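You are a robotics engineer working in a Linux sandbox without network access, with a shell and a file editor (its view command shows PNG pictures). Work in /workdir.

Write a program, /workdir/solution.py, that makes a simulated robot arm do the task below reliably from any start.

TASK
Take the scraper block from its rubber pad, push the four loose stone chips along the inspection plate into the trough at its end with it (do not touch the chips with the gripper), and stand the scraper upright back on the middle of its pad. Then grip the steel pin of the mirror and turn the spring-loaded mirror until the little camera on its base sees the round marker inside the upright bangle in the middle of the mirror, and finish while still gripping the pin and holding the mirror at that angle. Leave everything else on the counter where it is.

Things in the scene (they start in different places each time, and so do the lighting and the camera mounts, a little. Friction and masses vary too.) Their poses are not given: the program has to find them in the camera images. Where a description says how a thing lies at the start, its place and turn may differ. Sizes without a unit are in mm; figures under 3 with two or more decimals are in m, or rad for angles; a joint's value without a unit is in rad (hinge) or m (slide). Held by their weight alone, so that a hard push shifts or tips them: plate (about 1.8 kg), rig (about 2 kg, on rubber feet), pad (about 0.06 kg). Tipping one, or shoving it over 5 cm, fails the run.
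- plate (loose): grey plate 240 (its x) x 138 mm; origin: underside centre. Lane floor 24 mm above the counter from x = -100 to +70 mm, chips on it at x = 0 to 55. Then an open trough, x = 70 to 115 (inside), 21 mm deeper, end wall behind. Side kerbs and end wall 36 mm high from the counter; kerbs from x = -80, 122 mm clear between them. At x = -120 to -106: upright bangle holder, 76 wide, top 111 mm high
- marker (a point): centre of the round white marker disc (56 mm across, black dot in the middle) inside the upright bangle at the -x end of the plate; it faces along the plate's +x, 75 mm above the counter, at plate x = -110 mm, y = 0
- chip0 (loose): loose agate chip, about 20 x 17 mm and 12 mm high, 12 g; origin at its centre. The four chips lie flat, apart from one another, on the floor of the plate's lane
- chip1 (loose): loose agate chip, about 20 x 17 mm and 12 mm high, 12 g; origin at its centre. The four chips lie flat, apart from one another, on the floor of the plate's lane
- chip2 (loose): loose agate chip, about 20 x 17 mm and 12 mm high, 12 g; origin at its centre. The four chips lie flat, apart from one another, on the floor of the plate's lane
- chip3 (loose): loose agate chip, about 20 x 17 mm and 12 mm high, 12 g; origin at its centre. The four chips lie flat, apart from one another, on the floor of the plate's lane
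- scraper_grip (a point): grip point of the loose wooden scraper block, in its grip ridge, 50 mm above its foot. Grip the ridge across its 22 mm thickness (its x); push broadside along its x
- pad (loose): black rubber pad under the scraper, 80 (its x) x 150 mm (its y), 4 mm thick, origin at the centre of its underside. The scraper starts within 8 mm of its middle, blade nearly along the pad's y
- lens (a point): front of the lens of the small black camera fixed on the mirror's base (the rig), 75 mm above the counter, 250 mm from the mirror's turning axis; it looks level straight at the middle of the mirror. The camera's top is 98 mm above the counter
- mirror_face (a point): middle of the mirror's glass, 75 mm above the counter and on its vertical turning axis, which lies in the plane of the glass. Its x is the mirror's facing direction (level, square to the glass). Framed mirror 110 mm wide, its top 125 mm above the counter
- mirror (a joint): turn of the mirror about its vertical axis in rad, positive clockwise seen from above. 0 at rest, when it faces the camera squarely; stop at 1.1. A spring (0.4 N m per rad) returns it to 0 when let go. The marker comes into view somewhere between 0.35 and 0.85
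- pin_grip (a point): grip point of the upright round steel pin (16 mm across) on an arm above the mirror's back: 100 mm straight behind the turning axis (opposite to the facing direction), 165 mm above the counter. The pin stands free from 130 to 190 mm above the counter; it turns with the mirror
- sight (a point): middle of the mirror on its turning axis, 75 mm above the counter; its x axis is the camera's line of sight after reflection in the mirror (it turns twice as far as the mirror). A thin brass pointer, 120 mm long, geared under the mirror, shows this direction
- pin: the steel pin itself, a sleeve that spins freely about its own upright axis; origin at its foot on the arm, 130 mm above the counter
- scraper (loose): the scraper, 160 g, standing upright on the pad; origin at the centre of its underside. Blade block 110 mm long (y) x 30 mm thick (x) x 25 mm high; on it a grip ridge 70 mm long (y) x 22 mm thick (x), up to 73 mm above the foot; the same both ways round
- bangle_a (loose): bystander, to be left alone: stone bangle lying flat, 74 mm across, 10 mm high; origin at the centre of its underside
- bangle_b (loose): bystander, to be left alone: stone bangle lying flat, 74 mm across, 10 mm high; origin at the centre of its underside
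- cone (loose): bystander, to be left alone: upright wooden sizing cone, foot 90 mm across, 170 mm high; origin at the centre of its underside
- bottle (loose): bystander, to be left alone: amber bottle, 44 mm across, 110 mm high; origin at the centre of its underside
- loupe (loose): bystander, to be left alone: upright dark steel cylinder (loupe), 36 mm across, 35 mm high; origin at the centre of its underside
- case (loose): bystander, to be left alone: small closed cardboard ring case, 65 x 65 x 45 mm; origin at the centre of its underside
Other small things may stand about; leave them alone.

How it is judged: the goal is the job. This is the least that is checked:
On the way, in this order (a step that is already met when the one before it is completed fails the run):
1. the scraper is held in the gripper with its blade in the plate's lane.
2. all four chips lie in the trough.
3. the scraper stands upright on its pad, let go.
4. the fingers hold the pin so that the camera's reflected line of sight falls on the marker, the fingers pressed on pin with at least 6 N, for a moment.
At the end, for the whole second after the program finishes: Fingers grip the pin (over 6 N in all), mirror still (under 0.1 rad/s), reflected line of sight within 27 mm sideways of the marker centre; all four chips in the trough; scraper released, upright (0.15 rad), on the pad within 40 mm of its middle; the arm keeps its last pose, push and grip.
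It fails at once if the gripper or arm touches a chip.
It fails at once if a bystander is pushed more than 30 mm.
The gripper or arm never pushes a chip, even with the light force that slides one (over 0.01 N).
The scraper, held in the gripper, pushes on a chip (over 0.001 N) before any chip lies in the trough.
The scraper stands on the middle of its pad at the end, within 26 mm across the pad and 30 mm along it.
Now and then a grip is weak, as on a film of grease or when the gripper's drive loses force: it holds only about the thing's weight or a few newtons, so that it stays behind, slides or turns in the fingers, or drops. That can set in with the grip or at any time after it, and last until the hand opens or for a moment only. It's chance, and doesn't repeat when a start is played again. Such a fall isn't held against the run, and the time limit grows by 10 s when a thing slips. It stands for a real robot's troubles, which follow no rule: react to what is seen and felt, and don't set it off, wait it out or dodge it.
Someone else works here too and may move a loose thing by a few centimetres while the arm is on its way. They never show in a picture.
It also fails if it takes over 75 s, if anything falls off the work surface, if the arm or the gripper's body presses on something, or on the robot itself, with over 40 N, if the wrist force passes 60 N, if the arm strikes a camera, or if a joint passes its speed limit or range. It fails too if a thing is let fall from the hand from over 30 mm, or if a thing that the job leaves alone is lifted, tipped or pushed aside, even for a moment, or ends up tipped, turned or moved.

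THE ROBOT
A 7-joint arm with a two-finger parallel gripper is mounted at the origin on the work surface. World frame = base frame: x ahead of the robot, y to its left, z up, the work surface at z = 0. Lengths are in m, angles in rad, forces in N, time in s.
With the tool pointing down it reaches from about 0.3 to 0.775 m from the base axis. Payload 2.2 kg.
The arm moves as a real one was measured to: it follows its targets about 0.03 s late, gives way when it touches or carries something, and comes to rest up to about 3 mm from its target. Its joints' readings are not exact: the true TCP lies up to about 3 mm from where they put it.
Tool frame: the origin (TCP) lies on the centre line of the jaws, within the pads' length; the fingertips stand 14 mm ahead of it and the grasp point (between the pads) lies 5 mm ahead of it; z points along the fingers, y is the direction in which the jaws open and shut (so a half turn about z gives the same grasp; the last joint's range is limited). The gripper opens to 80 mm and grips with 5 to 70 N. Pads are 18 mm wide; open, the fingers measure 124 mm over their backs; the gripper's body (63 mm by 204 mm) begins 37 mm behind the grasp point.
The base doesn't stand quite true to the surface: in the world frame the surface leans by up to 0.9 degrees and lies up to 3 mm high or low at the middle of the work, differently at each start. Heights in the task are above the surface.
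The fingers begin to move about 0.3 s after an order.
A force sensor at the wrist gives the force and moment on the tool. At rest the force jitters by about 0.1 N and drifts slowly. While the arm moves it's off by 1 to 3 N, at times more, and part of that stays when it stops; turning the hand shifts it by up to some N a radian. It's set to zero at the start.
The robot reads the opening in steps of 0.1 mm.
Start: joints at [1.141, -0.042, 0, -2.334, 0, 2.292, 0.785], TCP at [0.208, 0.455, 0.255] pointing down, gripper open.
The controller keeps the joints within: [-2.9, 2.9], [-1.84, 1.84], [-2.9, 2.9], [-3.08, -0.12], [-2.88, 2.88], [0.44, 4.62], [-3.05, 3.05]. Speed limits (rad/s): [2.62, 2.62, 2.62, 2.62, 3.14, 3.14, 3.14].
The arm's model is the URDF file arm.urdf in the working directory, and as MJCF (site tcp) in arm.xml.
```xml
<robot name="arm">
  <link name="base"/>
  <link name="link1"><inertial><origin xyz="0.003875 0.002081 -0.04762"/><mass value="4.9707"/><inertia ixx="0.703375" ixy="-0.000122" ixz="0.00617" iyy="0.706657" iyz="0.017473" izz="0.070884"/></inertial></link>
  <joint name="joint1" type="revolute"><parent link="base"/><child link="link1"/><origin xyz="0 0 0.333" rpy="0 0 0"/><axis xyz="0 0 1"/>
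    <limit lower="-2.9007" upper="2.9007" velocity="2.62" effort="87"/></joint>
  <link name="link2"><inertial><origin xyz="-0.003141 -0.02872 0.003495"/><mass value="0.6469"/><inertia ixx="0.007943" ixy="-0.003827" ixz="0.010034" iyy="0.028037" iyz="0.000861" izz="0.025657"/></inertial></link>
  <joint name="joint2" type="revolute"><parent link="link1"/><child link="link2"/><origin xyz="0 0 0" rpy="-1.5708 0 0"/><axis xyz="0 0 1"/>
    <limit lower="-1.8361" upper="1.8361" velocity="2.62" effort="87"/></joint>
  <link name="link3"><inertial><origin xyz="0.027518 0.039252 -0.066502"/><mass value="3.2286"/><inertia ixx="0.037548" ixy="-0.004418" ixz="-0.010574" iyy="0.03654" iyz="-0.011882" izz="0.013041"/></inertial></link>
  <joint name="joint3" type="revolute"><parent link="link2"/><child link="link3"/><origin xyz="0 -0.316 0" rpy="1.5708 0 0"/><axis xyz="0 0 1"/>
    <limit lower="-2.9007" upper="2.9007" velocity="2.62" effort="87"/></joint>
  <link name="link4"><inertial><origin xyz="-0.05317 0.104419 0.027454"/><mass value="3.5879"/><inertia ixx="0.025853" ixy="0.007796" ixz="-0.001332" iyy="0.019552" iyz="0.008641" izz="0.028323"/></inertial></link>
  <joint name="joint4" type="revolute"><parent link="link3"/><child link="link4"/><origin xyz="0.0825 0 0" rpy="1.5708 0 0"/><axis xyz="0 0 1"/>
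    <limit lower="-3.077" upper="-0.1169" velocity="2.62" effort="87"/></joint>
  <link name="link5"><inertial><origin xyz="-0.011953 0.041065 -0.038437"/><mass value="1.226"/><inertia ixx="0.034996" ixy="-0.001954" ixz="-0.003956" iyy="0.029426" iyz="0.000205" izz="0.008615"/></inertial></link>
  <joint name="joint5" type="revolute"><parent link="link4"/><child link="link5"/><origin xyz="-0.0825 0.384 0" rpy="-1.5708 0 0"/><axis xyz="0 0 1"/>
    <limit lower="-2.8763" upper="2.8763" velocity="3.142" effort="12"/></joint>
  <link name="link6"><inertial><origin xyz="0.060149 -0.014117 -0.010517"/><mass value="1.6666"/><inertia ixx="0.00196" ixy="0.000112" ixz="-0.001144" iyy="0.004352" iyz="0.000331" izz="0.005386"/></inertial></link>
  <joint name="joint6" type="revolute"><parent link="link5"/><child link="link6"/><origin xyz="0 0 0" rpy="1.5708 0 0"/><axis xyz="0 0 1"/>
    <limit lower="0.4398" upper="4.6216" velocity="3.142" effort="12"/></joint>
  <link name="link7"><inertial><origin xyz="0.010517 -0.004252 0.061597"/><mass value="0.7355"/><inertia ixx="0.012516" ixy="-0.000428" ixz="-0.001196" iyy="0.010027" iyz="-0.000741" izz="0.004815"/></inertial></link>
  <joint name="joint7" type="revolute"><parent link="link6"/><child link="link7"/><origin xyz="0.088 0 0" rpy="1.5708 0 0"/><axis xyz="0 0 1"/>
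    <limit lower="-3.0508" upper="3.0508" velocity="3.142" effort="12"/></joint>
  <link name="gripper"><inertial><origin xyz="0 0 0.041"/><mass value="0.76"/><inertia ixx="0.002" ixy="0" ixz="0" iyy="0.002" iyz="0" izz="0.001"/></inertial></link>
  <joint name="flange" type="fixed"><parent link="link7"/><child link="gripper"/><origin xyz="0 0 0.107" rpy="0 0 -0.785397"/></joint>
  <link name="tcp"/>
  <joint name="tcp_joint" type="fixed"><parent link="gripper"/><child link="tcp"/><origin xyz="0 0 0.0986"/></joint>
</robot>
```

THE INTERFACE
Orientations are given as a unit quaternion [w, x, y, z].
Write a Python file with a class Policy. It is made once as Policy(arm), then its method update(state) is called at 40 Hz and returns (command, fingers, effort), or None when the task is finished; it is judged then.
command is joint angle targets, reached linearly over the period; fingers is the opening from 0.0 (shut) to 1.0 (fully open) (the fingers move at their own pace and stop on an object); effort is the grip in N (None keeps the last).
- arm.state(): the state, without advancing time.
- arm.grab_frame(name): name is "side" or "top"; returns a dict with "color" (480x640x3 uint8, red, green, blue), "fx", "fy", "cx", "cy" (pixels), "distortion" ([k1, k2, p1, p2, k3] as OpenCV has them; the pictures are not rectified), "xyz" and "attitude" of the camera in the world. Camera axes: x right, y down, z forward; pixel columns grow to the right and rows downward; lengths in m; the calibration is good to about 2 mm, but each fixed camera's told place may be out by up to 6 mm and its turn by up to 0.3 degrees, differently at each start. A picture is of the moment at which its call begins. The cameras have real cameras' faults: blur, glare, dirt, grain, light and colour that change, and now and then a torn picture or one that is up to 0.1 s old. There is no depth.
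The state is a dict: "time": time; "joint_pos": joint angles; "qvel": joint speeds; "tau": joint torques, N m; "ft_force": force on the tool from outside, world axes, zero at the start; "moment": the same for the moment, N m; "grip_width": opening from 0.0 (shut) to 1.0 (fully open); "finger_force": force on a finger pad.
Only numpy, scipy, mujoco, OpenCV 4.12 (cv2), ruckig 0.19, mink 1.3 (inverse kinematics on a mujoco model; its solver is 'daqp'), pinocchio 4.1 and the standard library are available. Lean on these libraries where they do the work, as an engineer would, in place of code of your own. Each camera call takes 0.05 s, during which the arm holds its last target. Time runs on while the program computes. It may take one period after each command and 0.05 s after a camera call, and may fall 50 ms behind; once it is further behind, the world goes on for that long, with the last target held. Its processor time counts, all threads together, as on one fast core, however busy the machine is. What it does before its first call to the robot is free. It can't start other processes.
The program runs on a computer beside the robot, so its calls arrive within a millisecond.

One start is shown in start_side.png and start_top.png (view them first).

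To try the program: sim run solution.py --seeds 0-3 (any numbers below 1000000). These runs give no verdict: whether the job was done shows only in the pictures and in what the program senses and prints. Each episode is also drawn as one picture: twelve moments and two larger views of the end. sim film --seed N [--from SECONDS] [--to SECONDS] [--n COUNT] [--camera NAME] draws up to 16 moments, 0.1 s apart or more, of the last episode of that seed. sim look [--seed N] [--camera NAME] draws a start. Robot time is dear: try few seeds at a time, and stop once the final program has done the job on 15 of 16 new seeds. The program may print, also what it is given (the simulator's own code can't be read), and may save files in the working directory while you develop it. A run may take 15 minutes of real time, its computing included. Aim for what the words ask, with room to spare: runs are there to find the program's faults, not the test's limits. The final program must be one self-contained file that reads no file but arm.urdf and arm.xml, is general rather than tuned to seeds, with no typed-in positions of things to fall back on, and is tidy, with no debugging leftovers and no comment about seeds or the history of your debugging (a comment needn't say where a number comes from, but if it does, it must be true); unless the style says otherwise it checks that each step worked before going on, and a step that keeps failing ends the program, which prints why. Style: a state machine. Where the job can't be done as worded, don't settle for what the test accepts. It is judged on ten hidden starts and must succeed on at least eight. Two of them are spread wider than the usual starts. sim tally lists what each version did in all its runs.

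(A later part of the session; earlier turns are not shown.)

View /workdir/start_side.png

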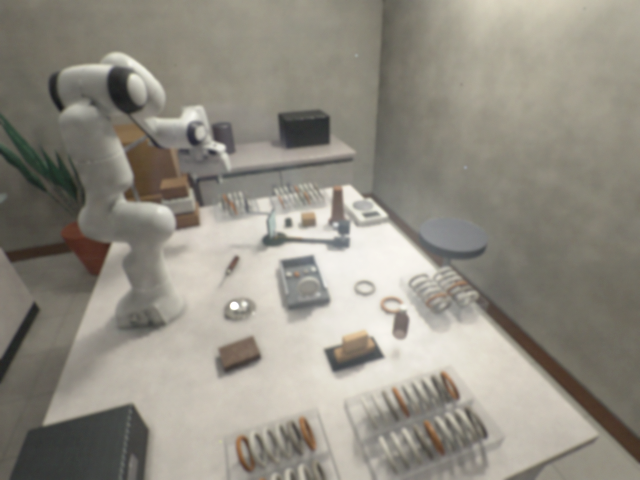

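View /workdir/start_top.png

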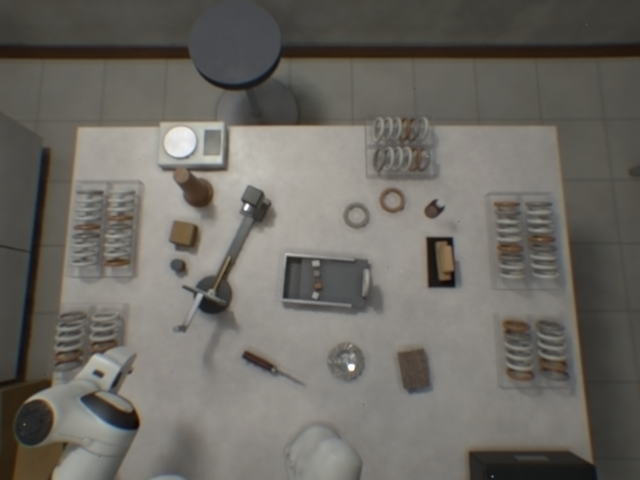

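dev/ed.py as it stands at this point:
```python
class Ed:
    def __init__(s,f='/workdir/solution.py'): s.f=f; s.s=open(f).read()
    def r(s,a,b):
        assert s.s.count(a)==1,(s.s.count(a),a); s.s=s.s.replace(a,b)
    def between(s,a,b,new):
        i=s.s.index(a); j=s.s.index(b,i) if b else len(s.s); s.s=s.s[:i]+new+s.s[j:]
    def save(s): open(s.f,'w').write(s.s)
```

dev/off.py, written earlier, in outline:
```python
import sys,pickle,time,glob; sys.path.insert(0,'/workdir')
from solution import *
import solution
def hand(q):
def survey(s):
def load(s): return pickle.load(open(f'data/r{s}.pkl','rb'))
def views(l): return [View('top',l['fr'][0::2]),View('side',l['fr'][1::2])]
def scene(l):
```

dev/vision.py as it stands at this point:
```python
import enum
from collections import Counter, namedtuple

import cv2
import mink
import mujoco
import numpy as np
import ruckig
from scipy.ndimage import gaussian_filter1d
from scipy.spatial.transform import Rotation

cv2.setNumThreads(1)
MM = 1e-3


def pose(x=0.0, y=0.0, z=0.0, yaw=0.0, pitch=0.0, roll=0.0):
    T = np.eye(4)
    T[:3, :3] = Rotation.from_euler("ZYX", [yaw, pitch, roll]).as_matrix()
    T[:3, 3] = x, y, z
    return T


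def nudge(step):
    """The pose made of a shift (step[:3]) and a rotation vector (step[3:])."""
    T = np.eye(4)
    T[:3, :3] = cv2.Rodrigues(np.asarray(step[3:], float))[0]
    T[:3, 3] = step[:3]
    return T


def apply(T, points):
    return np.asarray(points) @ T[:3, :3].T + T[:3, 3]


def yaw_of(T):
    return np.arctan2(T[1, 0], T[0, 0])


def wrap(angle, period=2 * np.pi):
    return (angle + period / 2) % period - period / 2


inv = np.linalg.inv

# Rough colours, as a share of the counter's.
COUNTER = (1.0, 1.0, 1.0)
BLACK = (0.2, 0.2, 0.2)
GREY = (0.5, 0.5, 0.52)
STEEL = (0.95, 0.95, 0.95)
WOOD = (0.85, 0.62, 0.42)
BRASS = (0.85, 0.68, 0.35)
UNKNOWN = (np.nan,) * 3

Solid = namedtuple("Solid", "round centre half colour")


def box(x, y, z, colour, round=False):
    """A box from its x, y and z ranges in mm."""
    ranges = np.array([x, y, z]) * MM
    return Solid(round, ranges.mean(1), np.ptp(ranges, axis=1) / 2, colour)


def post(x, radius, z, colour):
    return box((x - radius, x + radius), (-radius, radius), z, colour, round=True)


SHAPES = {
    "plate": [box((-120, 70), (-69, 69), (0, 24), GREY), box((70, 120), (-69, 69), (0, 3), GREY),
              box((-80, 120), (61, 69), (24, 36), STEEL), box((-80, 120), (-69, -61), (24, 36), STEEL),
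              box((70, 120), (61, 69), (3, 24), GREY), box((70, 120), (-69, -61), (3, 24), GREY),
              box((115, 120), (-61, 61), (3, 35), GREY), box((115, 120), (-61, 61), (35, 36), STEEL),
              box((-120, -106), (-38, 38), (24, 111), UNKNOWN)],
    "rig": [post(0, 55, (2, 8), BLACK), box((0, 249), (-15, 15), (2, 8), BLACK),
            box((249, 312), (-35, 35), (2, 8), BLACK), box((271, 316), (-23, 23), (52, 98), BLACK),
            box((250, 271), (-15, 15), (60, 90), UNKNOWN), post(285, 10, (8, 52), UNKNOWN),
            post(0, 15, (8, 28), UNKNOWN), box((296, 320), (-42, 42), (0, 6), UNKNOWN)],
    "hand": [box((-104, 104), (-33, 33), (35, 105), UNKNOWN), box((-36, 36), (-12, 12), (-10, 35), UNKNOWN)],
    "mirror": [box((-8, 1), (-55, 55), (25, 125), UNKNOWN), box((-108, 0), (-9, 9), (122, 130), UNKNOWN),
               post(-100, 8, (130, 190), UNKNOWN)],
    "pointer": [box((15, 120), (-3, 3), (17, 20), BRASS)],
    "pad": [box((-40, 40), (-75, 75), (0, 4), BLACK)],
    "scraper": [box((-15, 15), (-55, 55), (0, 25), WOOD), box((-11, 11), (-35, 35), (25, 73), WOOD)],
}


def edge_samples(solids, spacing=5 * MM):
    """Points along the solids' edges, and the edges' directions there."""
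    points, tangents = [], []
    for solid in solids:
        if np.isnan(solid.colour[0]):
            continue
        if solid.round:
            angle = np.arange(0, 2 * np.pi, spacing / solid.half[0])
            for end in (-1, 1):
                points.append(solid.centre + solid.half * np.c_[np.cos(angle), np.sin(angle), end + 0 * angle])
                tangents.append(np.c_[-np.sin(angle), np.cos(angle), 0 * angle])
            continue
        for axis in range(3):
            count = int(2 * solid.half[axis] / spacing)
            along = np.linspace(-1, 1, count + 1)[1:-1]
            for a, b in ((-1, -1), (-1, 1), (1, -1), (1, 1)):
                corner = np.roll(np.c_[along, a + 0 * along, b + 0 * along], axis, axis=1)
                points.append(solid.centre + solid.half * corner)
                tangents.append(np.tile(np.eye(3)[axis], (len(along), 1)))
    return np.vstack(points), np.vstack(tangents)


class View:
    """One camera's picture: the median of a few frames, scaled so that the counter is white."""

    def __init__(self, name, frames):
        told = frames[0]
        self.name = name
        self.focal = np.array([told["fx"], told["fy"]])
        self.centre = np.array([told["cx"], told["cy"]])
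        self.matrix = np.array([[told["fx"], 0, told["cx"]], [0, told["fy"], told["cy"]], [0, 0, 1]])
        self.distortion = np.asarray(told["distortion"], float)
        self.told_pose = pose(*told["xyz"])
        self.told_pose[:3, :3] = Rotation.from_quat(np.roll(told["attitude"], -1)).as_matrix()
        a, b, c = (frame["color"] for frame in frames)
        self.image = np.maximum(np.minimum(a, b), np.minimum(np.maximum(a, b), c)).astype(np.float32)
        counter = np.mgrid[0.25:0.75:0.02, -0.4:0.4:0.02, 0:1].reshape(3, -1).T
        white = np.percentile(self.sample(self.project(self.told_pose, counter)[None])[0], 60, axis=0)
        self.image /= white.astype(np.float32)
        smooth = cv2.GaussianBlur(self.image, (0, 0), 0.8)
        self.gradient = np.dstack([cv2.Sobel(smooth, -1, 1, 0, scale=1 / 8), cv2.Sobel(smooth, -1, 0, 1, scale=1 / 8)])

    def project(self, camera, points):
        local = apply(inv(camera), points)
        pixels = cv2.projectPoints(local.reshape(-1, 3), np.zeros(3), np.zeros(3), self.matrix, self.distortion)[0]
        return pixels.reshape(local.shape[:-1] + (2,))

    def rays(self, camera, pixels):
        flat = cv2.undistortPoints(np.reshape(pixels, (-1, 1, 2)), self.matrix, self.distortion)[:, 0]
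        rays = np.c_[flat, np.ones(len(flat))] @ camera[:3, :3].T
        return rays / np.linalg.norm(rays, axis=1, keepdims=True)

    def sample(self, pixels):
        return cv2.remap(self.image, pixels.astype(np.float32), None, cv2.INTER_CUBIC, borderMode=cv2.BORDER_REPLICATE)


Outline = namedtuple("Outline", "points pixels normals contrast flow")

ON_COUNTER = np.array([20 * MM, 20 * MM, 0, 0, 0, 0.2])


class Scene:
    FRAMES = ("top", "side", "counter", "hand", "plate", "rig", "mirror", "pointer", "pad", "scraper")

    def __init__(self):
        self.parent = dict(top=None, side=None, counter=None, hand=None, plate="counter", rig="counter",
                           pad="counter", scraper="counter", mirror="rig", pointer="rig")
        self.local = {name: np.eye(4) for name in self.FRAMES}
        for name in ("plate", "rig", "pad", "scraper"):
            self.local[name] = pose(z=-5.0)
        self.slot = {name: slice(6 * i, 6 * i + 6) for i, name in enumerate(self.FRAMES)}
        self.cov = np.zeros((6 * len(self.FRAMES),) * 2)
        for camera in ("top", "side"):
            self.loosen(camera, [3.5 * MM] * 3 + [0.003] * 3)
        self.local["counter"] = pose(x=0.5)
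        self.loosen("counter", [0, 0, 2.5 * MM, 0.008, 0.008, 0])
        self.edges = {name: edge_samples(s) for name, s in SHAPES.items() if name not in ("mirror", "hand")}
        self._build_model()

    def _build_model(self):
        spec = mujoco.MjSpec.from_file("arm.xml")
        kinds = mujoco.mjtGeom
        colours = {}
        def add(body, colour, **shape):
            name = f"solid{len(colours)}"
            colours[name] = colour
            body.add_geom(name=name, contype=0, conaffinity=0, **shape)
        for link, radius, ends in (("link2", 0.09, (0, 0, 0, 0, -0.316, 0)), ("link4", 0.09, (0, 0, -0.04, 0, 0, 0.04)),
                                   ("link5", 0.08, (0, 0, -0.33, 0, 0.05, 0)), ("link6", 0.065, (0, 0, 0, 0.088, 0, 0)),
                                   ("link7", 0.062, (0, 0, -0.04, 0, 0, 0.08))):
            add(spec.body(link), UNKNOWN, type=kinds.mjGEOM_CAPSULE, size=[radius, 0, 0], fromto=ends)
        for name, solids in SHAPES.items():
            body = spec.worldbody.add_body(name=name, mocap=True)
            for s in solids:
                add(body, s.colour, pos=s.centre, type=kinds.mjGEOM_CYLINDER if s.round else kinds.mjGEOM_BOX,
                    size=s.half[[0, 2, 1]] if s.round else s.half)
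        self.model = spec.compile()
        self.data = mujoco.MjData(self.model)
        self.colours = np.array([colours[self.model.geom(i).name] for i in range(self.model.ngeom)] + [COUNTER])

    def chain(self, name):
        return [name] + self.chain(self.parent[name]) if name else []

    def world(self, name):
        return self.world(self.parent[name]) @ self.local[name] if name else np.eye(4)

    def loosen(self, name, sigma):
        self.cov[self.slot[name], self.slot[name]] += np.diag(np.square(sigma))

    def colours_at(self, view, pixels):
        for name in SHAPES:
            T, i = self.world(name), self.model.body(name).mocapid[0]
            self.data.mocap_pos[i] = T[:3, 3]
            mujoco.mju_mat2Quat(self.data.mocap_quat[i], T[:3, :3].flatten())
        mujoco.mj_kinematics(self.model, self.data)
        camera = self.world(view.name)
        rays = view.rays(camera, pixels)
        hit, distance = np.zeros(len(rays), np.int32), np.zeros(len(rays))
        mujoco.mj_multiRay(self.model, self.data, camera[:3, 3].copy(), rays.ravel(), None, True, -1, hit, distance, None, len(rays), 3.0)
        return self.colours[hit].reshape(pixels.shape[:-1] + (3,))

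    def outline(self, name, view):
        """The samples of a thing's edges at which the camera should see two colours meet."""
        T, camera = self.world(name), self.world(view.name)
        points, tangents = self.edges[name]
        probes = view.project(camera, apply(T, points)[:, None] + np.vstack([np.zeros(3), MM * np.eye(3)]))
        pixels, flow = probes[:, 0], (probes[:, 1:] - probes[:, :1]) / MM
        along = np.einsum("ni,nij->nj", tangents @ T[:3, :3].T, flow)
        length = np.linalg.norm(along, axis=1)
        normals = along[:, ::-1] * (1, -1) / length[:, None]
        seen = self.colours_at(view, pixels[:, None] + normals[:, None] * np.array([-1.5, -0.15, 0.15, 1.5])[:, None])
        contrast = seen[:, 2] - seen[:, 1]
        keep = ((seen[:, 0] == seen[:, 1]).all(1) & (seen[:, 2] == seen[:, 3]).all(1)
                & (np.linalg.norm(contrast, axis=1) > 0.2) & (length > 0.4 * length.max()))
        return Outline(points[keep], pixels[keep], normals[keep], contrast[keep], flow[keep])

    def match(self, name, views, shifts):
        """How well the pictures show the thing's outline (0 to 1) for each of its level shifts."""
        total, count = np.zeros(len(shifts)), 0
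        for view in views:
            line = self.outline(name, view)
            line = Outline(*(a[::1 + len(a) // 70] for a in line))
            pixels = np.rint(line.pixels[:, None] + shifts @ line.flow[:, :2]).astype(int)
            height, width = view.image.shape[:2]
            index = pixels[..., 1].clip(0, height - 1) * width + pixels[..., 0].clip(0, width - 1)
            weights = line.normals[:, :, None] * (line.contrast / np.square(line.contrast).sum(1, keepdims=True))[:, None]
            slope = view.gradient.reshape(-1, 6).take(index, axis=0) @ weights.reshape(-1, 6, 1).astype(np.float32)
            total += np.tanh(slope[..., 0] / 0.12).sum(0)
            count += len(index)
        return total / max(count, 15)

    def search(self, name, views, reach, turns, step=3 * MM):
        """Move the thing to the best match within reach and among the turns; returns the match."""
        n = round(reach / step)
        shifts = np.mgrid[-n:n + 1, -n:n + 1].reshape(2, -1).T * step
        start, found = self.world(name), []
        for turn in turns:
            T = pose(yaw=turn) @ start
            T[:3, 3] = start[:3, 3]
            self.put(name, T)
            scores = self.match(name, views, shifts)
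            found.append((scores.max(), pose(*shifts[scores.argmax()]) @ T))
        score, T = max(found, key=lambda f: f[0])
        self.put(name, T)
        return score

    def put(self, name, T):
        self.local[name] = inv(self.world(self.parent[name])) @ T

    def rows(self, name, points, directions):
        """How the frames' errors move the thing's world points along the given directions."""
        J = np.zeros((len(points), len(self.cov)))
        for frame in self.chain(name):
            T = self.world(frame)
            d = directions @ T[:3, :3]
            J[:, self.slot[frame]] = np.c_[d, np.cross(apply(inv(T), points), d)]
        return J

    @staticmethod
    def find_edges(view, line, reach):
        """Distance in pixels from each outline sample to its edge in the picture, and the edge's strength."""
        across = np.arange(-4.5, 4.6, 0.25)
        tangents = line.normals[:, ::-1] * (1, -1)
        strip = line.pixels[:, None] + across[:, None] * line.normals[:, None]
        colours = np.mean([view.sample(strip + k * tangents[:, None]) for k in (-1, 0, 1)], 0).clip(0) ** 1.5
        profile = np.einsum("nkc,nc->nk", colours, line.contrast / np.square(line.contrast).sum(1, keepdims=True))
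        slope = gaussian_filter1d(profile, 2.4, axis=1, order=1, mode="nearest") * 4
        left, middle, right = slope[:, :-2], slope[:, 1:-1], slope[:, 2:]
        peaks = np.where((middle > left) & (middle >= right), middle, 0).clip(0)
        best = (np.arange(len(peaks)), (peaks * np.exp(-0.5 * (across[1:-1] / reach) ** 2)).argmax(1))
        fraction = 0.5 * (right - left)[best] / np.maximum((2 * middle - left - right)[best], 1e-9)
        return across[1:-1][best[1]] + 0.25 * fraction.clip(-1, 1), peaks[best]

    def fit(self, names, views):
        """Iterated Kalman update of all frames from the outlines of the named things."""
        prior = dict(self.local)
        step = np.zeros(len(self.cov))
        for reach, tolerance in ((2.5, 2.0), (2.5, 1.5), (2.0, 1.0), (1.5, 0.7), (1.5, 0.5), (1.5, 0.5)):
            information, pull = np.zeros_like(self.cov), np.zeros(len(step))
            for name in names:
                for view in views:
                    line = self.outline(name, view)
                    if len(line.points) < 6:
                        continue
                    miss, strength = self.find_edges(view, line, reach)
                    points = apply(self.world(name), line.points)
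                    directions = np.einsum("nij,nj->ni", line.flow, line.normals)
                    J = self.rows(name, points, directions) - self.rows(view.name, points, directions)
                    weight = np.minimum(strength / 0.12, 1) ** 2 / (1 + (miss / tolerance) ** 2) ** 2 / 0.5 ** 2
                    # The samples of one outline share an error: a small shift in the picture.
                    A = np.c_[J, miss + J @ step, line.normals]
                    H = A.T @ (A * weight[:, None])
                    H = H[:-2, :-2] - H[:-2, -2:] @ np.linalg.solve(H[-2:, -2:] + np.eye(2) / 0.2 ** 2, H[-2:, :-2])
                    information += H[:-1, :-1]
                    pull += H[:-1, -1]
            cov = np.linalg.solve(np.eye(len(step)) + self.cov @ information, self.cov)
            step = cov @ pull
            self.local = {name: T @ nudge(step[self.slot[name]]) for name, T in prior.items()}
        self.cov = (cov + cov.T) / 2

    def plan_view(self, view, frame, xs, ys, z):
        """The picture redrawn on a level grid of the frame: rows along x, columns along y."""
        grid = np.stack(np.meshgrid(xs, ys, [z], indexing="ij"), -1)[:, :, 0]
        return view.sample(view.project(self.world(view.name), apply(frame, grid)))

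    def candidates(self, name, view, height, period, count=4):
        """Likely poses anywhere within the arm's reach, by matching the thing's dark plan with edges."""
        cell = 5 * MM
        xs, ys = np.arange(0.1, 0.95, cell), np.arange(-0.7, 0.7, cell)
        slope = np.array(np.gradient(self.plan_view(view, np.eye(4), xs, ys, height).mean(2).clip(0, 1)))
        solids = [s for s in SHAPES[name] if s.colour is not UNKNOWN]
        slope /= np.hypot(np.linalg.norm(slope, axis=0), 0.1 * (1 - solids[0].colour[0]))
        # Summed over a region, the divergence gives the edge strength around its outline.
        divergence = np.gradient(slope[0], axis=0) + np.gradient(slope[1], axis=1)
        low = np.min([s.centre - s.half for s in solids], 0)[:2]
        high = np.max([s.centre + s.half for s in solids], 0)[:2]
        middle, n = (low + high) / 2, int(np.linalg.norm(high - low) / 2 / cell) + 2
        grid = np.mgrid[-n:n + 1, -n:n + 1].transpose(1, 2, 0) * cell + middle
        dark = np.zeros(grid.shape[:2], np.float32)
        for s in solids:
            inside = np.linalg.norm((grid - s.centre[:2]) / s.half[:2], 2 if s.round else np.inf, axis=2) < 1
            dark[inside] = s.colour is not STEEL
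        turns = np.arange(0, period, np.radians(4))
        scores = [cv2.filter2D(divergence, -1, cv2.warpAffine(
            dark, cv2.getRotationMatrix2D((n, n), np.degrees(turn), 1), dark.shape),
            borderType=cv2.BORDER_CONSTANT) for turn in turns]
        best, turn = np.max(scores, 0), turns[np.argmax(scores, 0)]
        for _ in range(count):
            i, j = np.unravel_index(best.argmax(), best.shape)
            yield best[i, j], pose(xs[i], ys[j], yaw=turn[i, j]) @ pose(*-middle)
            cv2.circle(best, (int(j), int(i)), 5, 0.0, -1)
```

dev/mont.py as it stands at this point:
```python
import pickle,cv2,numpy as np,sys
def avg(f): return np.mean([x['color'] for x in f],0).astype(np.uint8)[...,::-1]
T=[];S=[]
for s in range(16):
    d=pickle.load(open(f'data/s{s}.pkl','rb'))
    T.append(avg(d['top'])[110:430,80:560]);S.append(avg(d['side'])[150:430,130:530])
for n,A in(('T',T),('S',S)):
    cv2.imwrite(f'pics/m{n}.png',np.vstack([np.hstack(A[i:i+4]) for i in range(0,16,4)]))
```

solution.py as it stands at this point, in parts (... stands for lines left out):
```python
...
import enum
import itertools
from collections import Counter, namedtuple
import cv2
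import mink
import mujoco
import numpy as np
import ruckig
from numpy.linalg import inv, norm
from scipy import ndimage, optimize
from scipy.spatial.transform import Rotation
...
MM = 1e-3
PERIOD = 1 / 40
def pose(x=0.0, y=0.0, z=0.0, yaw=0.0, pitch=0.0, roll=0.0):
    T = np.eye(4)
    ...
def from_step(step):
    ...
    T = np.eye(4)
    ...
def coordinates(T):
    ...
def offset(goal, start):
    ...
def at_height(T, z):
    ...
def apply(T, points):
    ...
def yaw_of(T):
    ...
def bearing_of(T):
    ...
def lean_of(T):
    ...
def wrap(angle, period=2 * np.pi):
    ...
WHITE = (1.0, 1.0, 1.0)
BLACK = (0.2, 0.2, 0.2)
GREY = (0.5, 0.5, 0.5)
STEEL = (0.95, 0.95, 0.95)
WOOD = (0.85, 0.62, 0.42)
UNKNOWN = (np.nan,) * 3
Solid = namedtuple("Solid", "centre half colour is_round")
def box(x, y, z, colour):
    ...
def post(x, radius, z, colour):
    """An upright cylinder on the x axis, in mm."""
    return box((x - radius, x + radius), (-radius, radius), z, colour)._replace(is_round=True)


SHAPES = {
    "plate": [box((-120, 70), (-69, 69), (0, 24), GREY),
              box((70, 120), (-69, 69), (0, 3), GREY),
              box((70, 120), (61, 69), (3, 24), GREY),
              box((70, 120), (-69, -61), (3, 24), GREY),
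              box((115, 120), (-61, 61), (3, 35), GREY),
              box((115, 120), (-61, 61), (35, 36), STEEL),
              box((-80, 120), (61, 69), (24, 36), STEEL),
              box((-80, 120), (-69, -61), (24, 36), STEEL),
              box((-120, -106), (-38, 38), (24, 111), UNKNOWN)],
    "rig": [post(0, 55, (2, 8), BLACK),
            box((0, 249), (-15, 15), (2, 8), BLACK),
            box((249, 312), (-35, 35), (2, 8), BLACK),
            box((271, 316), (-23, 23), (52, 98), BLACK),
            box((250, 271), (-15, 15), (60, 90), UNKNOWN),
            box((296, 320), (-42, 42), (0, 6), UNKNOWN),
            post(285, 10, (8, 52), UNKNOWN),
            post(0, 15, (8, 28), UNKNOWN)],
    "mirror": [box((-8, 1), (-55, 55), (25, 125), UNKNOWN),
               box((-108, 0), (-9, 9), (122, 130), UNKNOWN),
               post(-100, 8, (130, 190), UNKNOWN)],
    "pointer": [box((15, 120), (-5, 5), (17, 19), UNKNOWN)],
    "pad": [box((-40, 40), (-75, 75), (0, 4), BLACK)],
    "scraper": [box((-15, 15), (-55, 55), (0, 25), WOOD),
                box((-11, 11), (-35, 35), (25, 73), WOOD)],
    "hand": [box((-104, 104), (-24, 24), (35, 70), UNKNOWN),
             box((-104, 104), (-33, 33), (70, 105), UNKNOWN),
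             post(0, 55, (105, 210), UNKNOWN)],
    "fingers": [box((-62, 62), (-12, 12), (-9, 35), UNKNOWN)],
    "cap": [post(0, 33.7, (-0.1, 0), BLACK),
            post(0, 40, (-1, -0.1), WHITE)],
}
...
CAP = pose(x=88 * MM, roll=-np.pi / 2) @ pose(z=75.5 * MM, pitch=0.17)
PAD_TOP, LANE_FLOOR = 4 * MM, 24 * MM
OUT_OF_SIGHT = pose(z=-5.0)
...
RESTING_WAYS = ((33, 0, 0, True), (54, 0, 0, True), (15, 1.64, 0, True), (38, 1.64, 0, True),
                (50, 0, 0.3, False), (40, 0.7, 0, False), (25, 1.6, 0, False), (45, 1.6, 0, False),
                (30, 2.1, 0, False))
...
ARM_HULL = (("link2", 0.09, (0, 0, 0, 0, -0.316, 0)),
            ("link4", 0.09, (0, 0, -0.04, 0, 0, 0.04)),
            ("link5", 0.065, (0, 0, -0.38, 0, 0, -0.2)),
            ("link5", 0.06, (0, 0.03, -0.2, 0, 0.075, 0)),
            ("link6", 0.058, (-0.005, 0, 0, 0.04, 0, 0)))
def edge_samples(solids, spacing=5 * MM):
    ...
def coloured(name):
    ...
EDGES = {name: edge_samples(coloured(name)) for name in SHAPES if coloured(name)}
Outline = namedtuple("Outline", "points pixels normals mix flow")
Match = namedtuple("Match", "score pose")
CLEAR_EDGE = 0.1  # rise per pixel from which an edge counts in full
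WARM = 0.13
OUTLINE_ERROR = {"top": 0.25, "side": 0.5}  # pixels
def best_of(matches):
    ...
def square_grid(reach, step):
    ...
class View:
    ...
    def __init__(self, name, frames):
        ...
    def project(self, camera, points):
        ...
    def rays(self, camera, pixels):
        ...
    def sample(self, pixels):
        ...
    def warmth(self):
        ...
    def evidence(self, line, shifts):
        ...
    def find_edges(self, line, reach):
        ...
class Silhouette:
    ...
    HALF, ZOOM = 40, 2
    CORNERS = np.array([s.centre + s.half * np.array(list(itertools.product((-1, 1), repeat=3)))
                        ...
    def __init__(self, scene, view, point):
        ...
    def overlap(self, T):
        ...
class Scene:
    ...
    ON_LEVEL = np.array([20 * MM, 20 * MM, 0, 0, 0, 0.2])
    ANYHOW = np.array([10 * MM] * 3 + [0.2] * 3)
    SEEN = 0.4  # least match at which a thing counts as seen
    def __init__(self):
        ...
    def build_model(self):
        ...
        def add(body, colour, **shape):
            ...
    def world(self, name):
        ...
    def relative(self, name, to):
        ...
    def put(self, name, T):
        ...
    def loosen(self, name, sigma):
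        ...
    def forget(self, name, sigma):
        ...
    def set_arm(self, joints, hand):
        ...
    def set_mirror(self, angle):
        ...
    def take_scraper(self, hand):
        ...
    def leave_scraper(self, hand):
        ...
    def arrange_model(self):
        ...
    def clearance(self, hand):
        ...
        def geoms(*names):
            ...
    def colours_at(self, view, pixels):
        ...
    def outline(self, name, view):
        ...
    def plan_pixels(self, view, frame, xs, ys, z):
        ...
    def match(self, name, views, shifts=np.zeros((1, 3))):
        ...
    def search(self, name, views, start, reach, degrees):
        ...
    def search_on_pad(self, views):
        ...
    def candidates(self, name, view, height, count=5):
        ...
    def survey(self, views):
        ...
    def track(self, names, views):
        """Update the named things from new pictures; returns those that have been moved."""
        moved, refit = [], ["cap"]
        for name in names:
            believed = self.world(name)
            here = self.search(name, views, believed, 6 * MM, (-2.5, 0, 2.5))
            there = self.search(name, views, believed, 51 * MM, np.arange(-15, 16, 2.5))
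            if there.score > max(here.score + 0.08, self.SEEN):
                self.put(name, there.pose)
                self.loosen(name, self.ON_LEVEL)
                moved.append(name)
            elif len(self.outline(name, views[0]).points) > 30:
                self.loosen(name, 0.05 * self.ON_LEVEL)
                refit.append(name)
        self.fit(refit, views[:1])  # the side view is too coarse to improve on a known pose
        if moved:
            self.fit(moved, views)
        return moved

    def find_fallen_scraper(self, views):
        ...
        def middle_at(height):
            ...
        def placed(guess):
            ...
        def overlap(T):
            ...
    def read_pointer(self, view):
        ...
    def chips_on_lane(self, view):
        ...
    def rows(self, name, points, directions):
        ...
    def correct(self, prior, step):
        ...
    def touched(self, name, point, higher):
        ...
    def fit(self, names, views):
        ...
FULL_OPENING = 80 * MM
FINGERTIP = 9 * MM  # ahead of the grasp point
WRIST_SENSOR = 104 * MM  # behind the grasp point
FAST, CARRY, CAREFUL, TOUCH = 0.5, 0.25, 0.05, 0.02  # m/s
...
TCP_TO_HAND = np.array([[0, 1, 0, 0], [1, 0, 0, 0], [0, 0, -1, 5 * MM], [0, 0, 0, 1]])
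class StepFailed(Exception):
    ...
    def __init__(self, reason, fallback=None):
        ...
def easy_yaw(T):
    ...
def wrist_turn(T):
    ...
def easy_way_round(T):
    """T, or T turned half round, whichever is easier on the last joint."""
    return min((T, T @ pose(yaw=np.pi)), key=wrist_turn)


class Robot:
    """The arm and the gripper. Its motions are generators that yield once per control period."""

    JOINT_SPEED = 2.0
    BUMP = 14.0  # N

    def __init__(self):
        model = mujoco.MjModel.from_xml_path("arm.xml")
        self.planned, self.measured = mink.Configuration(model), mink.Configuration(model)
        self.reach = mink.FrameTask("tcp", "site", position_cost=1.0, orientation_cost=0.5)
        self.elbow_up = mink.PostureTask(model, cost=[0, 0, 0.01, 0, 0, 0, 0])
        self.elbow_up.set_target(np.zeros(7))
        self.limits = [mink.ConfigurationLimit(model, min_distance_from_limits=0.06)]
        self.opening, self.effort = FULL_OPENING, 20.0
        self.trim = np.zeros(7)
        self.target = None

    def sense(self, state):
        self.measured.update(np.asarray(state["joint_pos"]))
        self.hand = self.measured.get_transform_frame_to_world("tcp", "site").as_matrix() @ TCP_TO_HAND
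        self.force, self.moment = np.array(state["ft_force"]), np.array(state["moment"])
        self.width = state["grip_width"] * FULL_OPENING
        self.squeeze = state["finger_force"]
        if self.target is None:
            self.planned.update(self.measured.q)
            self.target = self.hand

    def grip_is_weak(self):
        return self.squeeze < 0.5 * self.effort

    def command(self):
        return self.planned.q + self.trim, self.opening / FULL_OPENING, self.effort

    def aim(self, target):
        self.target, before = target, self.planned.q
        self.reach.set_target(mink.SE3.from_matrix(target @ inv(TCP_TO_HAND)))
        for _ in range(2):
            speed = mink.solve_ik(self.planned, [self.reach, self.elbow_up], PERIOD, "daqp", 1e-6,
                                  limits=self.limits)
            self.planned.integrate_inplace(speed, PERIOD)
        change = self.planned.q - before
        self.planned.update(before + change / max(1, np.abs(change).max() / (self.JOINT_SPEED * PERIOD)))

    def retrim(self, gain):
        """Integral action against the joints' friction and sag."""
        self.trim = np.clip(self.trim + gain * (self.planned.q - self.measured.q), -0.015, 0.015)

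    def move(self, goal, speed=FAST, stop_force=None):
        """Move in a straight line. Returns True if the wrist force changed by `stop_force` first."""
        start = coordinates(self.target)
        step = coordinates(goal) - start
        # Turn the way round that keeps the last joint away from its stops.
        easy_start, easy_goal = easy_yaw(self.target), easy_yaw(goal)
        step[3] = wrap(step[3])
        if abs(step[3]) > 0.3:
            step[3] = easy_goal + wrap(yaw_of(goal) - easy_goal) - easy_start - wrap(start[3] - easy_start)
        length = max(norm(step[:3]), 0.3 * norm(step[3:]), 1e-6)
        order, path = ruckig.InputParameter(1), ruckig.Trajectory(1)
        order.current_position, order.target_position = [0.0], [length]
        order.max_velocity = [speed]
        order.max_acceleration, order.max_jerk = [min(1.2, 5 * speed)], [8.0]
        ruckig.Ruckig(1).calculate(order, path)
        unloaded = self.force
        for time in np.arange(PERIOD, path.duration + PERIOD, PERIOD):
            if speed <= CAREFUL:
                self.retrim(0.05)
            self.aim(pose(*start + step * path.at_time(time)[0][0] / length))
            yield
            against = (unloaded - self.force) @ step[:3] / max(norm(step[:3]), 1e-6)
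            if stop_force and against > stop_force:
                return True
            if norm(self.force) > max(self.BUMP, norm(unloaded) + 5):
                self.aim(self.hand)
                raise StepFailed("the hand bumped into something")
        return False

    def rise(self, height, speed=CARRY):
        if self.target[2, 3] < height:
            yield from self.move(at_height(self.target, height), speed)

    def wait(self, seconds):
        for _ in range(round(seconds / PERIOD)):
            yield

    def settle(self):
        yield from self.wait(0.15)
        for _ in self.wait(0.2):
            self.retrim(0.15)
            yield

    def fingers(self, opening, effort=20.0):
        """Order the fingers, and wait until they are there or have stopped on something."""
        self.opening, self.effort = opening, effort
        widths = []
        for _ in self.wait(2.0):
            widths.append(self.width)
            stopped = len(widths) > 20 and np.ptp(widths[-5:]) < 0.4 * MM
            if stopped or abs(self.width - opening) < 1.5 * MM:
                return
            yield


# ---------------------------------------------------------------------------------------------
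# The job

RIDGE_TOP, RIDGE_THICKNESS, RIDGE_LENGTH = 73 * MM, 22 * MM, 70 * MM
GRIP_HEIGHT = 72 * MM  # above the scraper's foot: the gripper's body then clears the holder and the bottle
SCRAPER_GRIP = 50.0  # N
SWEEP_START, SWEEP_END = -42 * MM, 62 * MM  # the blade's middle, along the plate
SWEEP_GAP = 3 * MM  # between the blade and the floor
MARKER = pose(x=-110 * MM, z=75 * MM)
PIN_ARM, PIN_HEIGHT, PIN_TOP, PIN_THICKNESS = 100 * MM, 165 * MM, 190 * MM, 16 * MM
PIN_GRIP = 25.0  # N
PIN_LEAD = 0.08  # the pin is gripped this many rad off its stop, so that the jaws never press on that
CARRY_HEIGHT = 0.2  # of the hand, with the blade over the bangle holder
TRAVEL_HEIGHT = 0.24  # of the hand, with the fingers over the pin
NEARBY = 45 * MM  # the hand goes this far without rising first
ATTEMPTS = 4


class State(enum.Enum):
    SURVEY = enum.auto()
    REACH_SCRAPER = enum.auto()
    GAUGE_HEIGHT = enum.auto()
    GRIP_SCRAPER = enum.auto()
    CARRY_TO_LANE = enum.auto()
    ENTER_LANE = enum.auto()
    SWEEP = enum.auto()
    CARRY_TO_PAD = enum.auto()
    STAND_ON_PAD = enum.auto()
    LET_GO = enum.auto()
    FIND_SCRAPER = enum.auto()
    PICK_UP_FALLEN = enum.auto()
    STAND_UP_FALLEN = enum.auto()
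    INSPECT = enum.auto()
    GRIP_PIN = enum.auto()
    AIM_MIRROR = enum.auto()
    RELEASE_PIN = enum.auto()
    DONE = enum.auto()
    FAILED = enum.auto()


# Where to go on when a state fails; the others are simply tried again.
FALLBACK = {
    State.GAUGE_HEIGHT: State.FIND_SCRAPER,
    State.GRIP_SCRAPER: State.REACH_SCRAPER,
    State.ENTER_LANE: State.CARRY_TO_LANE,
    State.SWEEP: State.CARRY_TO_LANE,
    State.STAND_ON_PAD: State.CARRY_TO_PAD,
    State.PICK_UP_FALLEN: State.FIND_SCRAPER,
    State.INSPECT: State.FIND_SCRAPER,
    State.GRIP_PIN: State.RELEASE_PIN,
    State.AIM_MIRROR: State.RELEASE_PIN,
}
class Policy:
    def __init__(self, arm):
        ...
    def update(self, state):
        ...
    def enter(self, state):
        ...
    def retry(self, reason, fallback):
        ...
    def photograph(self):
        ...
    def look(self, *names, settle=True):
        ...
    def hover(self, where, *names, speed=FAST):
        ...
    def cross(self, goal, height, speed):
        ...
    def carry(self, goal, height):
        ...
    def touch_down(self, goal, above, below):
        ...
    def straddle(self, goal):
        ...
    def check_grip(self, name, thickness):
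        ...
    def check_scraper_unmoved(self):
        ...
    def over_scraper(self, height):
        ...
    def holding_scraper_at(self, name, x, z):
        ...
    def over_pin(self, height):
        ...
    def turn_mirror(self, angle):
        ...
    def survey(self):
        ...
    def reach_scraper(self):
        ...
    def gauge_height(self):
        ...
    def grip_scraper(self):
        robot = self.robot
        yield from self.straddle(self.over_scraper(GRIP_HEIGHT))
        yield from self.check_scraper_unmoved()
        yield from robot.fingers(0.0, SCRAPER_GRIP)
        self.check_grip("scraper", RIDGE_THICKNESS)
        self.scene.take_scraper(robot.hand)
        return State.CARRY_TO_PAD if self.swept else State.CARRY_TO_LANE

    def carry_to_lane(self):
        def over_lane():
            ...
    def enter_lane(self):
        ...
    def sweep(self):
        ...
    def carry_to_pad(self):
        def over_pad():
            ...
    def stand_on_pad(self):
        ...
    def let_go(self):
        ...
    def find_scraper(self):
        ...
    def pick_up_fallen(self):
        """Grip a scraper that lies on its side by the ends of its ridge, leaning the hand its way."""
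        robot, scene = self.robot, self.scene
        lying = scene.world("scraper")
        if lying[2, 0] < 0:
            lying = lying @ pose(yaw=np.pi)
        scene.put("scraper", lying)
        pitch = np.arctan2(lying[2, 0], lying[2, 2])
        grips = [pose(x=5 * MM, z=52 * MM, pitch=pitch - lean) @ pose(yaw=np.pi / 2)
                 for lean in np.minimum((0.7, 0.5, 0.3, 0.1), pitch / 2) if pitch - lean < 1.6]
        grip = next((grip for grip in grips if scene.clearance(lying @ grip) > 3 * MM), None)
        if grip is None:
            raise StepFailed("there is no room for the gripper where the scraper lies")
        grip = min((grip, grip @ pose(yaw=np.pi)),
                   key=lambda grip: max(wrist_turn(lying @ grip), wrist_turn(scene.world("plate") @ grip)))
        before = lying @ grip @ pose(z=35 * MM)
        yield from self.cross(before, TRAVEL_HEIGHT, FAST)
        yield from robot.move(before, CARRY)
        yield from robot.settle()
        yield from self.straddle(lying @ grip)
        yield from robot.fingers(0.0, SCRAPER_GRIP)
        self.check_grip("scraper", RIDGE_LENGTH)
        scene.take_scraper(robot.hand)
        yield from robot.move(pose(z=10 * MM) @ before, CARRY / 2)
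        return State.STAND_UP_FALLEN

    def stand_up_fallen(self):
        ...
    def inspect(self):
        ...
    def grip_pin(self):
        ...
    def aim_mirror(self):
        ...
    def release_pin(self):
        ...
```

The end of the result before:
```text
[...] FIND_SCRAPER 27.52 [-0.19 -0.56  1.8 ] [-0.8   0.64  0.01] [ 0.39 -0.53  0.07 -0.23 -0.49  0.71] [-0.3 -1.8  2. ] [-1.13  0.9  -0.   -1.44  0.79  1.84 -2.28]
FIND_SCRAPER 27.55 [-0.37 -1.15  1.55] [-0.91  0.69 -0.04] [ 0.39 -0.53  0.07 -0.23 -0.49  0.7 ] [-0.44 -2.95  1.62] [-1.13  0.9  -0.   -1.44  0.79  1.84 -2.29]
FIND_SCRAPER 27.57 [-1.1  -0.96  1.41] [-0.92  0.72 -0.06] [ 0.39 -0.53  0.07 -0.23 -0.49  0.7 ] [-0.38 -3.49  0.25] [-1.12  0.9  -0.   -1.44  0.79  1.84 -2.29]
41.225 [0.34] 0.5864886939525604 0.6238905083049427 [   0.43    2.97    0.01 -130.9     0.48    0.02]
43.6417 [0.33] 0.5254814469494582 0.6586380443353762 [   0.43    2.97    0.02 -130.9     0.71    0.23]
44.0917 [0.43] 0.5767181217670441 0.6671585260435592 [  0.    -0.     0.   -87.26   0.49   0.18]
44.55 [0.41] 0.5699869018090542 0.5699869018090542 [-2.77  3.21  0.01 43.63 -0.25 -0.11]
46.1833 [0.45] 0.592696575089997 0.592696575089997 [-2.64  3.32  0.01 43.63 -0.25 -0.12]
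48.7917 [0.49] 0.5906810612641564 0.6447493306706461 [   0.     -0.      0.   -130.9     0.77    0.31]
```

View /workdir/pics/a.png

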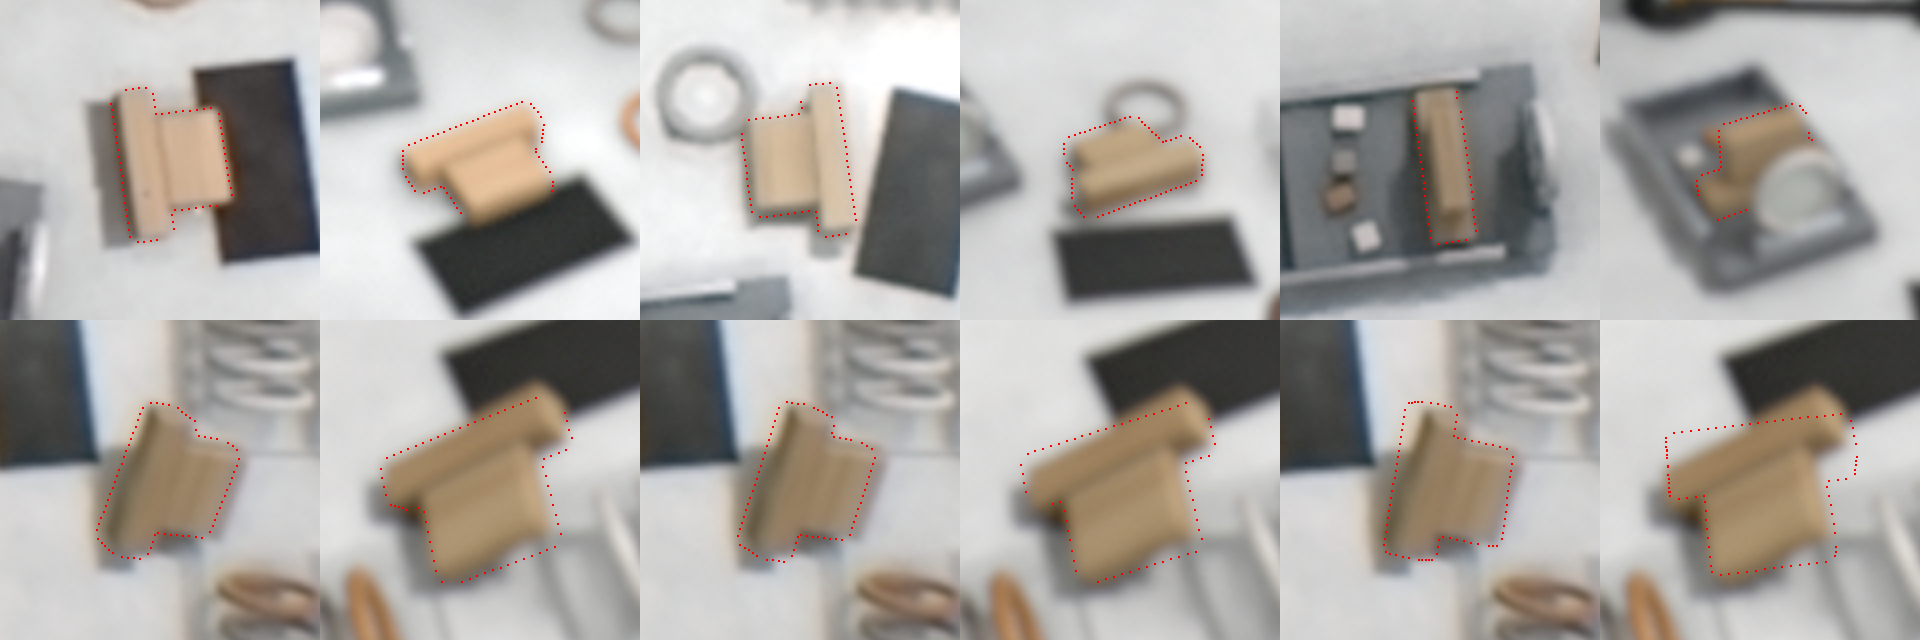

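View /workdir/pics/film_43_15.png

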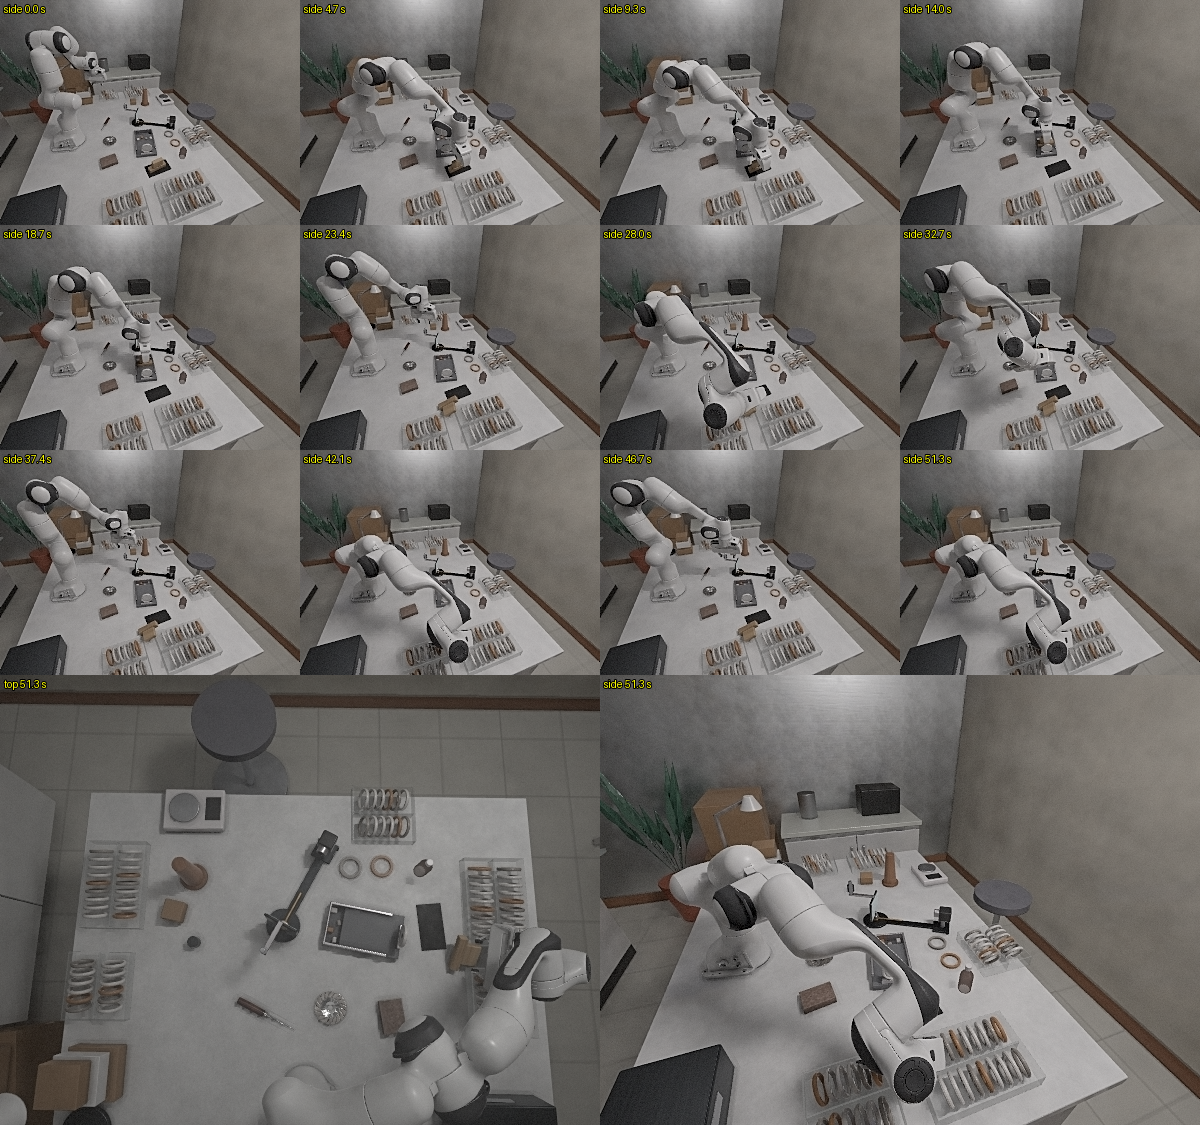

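```bash
cd /workdir; export OPENBLAS_NUM_THREADS=1; python3 - <<'E'
import sys; sys.path.insert(0,'dev')
from ed import Ed
e=Ed()
e.r("            if there.score > max(here.score + 0.08, self.SEEN):","            if there.score > max(here.score + 0.08, self.SEEN) and norm(offset(there.pose, believed)) > 7 * MM:")
e.between("        before = lying @ grip @ pose(z=35","        yield from robot.fingers(0.0, SCRAPER_GRIP)\n        self.check_grip(\"scraper\", RIDGE_LENGTH)",'''        before = lying @ grip @ pose(z=25 * MM)
        yield from self.cross(before, TRAVEL_HEIGHT, FAST)
        yield from robot.move(at_height(before, 0.12), CARRY)
        yield from self.straddle(before)  # slowly: the things that stand about here are not known
        yield from robot.settle()
        yield from self.straddle(lying @ grip)
''')
e.r("pose(z=10 * MM) @ before, CARRY / 2)","pose(z=15 * MM) @ before, CARRY / 2)")
e.r('''        grips = [pose(x=5 * MM, z=52 * MM, pitch=pitch - lean) @ pose(yaw=np.pi / 2)
                 for lean in np.minimum((0.7, 0.5, 0.3, 0.1), pitch / 2) if pitch - lean < 1.6]
''','''        leans = (0.7, 0.5, 0.3, 0.1)[self.failures[self.state]:]  # more upright after each failure
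        grips = [pose(x=5 * MM, z=52 * MM, pitch=pitch - lean) @ pose(yaw=np.pi / 2)
                 for lean in np.minimum(leans, pitch / 2) if pitch - lean < 1.6]
''')
e.r('''                raise StepFailed("the hand bumped into something")
        return False
''','''                raise StepFailed("the hand bumped into something")
        for _ in self.wait(1.5):  # the joints may have been held back by their speed limit
            if np.abs(self.hand_of(self.planned) - goal).max() < 0.005:
                return False
            self.aim(goal)
            yield
        self.target = self.hand_of(self.planned)
        raise StepFailed("the arm cannot reach there")
''')
e.r('''        self.hand = self.measured.get_transform_frame_to_world("tcp", "site").as_matrix() @ TCP_TO_HAND
''','''        self.hand = self.hand_of(self.measured)
''')
e.r('''    def sense(self''','''    @staticmethod
    def hand_of(configuration):
        return configuration.get_transform_frame_to_world("tcp", "site").as_matrix() @ TCP_TO_HAND

    def sense(self''')
e.save()
E
cat > dev/c8.py <<'E'
from off import *
import types
from multiprocessing import Pool
src=open('solution.py').read()
A='''box((-80, 120), (61, 69), (24, 36), STEEL),
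              box((-80, 120), (-69, -61), (24, 36), STEEL),'''
assert A in src
def var(z,c): return A.replace('(24, 36), STEEL','(24, %s), %s'%(z,c))+A.replace('(24, 36)','(%s, 36)'%z)
def job(B):
    m=types.ModuleType('m');exec(src.replace(A,B),m.__dict__);o=[];o2=[]
    for s in range(16):
        d=pickle.load(open(f'data/s{s}.pkl','rb')); v=[m.View(n,d[n][:3]) for n in('top','side')]
        sc=m.Scene(); sc.set_arm(Q0,hand(Q0)); sc.survey(v); o2.append([sc.match('plate',[w])[0] for w in v])
    for s in (0,1,2,3,4,5,6,7,8,10,11,12,14,15):
        log,L=load(s);l=[l for l in L if l['state']=='CARRY_TO_LANE'][-1];v=views(l);s0=scene(l);sc=m.Scene();sc.local,sc.parent,sc.cov=s0.local,s0.parent,s0.cov;sc.set_arm(l['q'],l['local']['hand'])
        b=sc.world('plate');sc.put('plate',pose(.015,.015)@b);sc.track(['plate'],v);sc.track(['plate'],v);o.append(coordinates(inv(b@pose(x=-.04))@sc.world('plate')@pose(x=-.04))[[1,3]]*1e3)
    return '%s\n%s\n%s'%(B[:50],np.array(o2).T,np.array(o).T.round(0))
print(*Pool(4).map(job,[A,var(35.5,'GREY'),var(35.5,'UNKNOWN'),var(31,'GREY')]),sep='\n')
E
python3 dev/c8.py
```

```text
box((-80, 120), (61, 69), (24, 36), STEEL),
      
[[0.88 0.92 0.96 0.86 0.95 0.93 0.95 0.95 0.96 0.9  0.94 0.9  0.98 0.95 0.89 0.94]
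 [0.93 0.64 0.79 0.68 0.9  0.87 0.7  0.8  0.57 0.79 0.86 0.84 0.68 0.95 0.32 0.62]]
[[  -1.   -9.    1.   -1.    0.   -1.    0.   -0.   -1.   -1.   -1.   -1.   -9.   -1.]
 [   3. -134.    2.    7.   -4.    2.   -2.   -3.    0.    9.   -5.    2. -102.   -3.]]
box((-80, 120), (61, 69), (24, 35.5), GREY),
     
[[0.93 0.94 0.97 0.92 0.96 0.94 0.97 0.97 0.98 0.91 0.95 0.94 0.99 0.96 0.91 0.97]
 [0.93 0.55 0.66 0.77 0.87 0.59 0.37 0.82 0.59 0.69 0.84 0.8  0.69 0.96 0.38 0.67]]
[[ 0.  0.  3.  0.  1.  1. -0.  1.  1.  0.  1.  1. -1.  0.]
 [ 4.  5. -1.  8.  5. -1. 16. -0. -1. 11. -7.  5. 41.  4.]]
box((-80, 120), (61, 69), (24, 35.5), UNKNOWN),
  
[[0.87 0.92 0.96 0.82 0.94 0.92 0.94 0.94 0.95 0.88 0.91 0.88 0.97 0.95 0.82 0.94]
 [0.94 0.87 0.79 0.55 0.96 0.92 0.88 0.74 0.88 0.73 0.91 0.95 0.61 0.95 0.53 0.58]]
[[ 1.  1.  2. -0.  2. -1.  3.  0.  1.  4. -0.  3.  2.  2.]
 [ 4.  6.  2.  1.  6.  3. 24. -4.  3.  4. -5.  5. 63.  1.]]
box((-80, 120), (61, 69), (24, 31), GREY),
       
[[0.93 0.96 0.97 0.91 0.97 0.93 0.97 0.95 0.98 0.91 0.96 0.93 0.99 0.96 0.9  0.96]
 [0.95 0.61 0.7  0.69 0.9  0.54 0.66 0.89 0.59 0.76 0.84 0.85 0.68 0.94 0.35 0.63]]
[[-0. -1.  2. -0.  0.  0.  1.  1.  0. -0.  0.  0. -1.  0.]
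 [ 3.  8.  1.  8.  4.  1.  1. -2. -0. 10. -6.  5. 36.  1.]]
```

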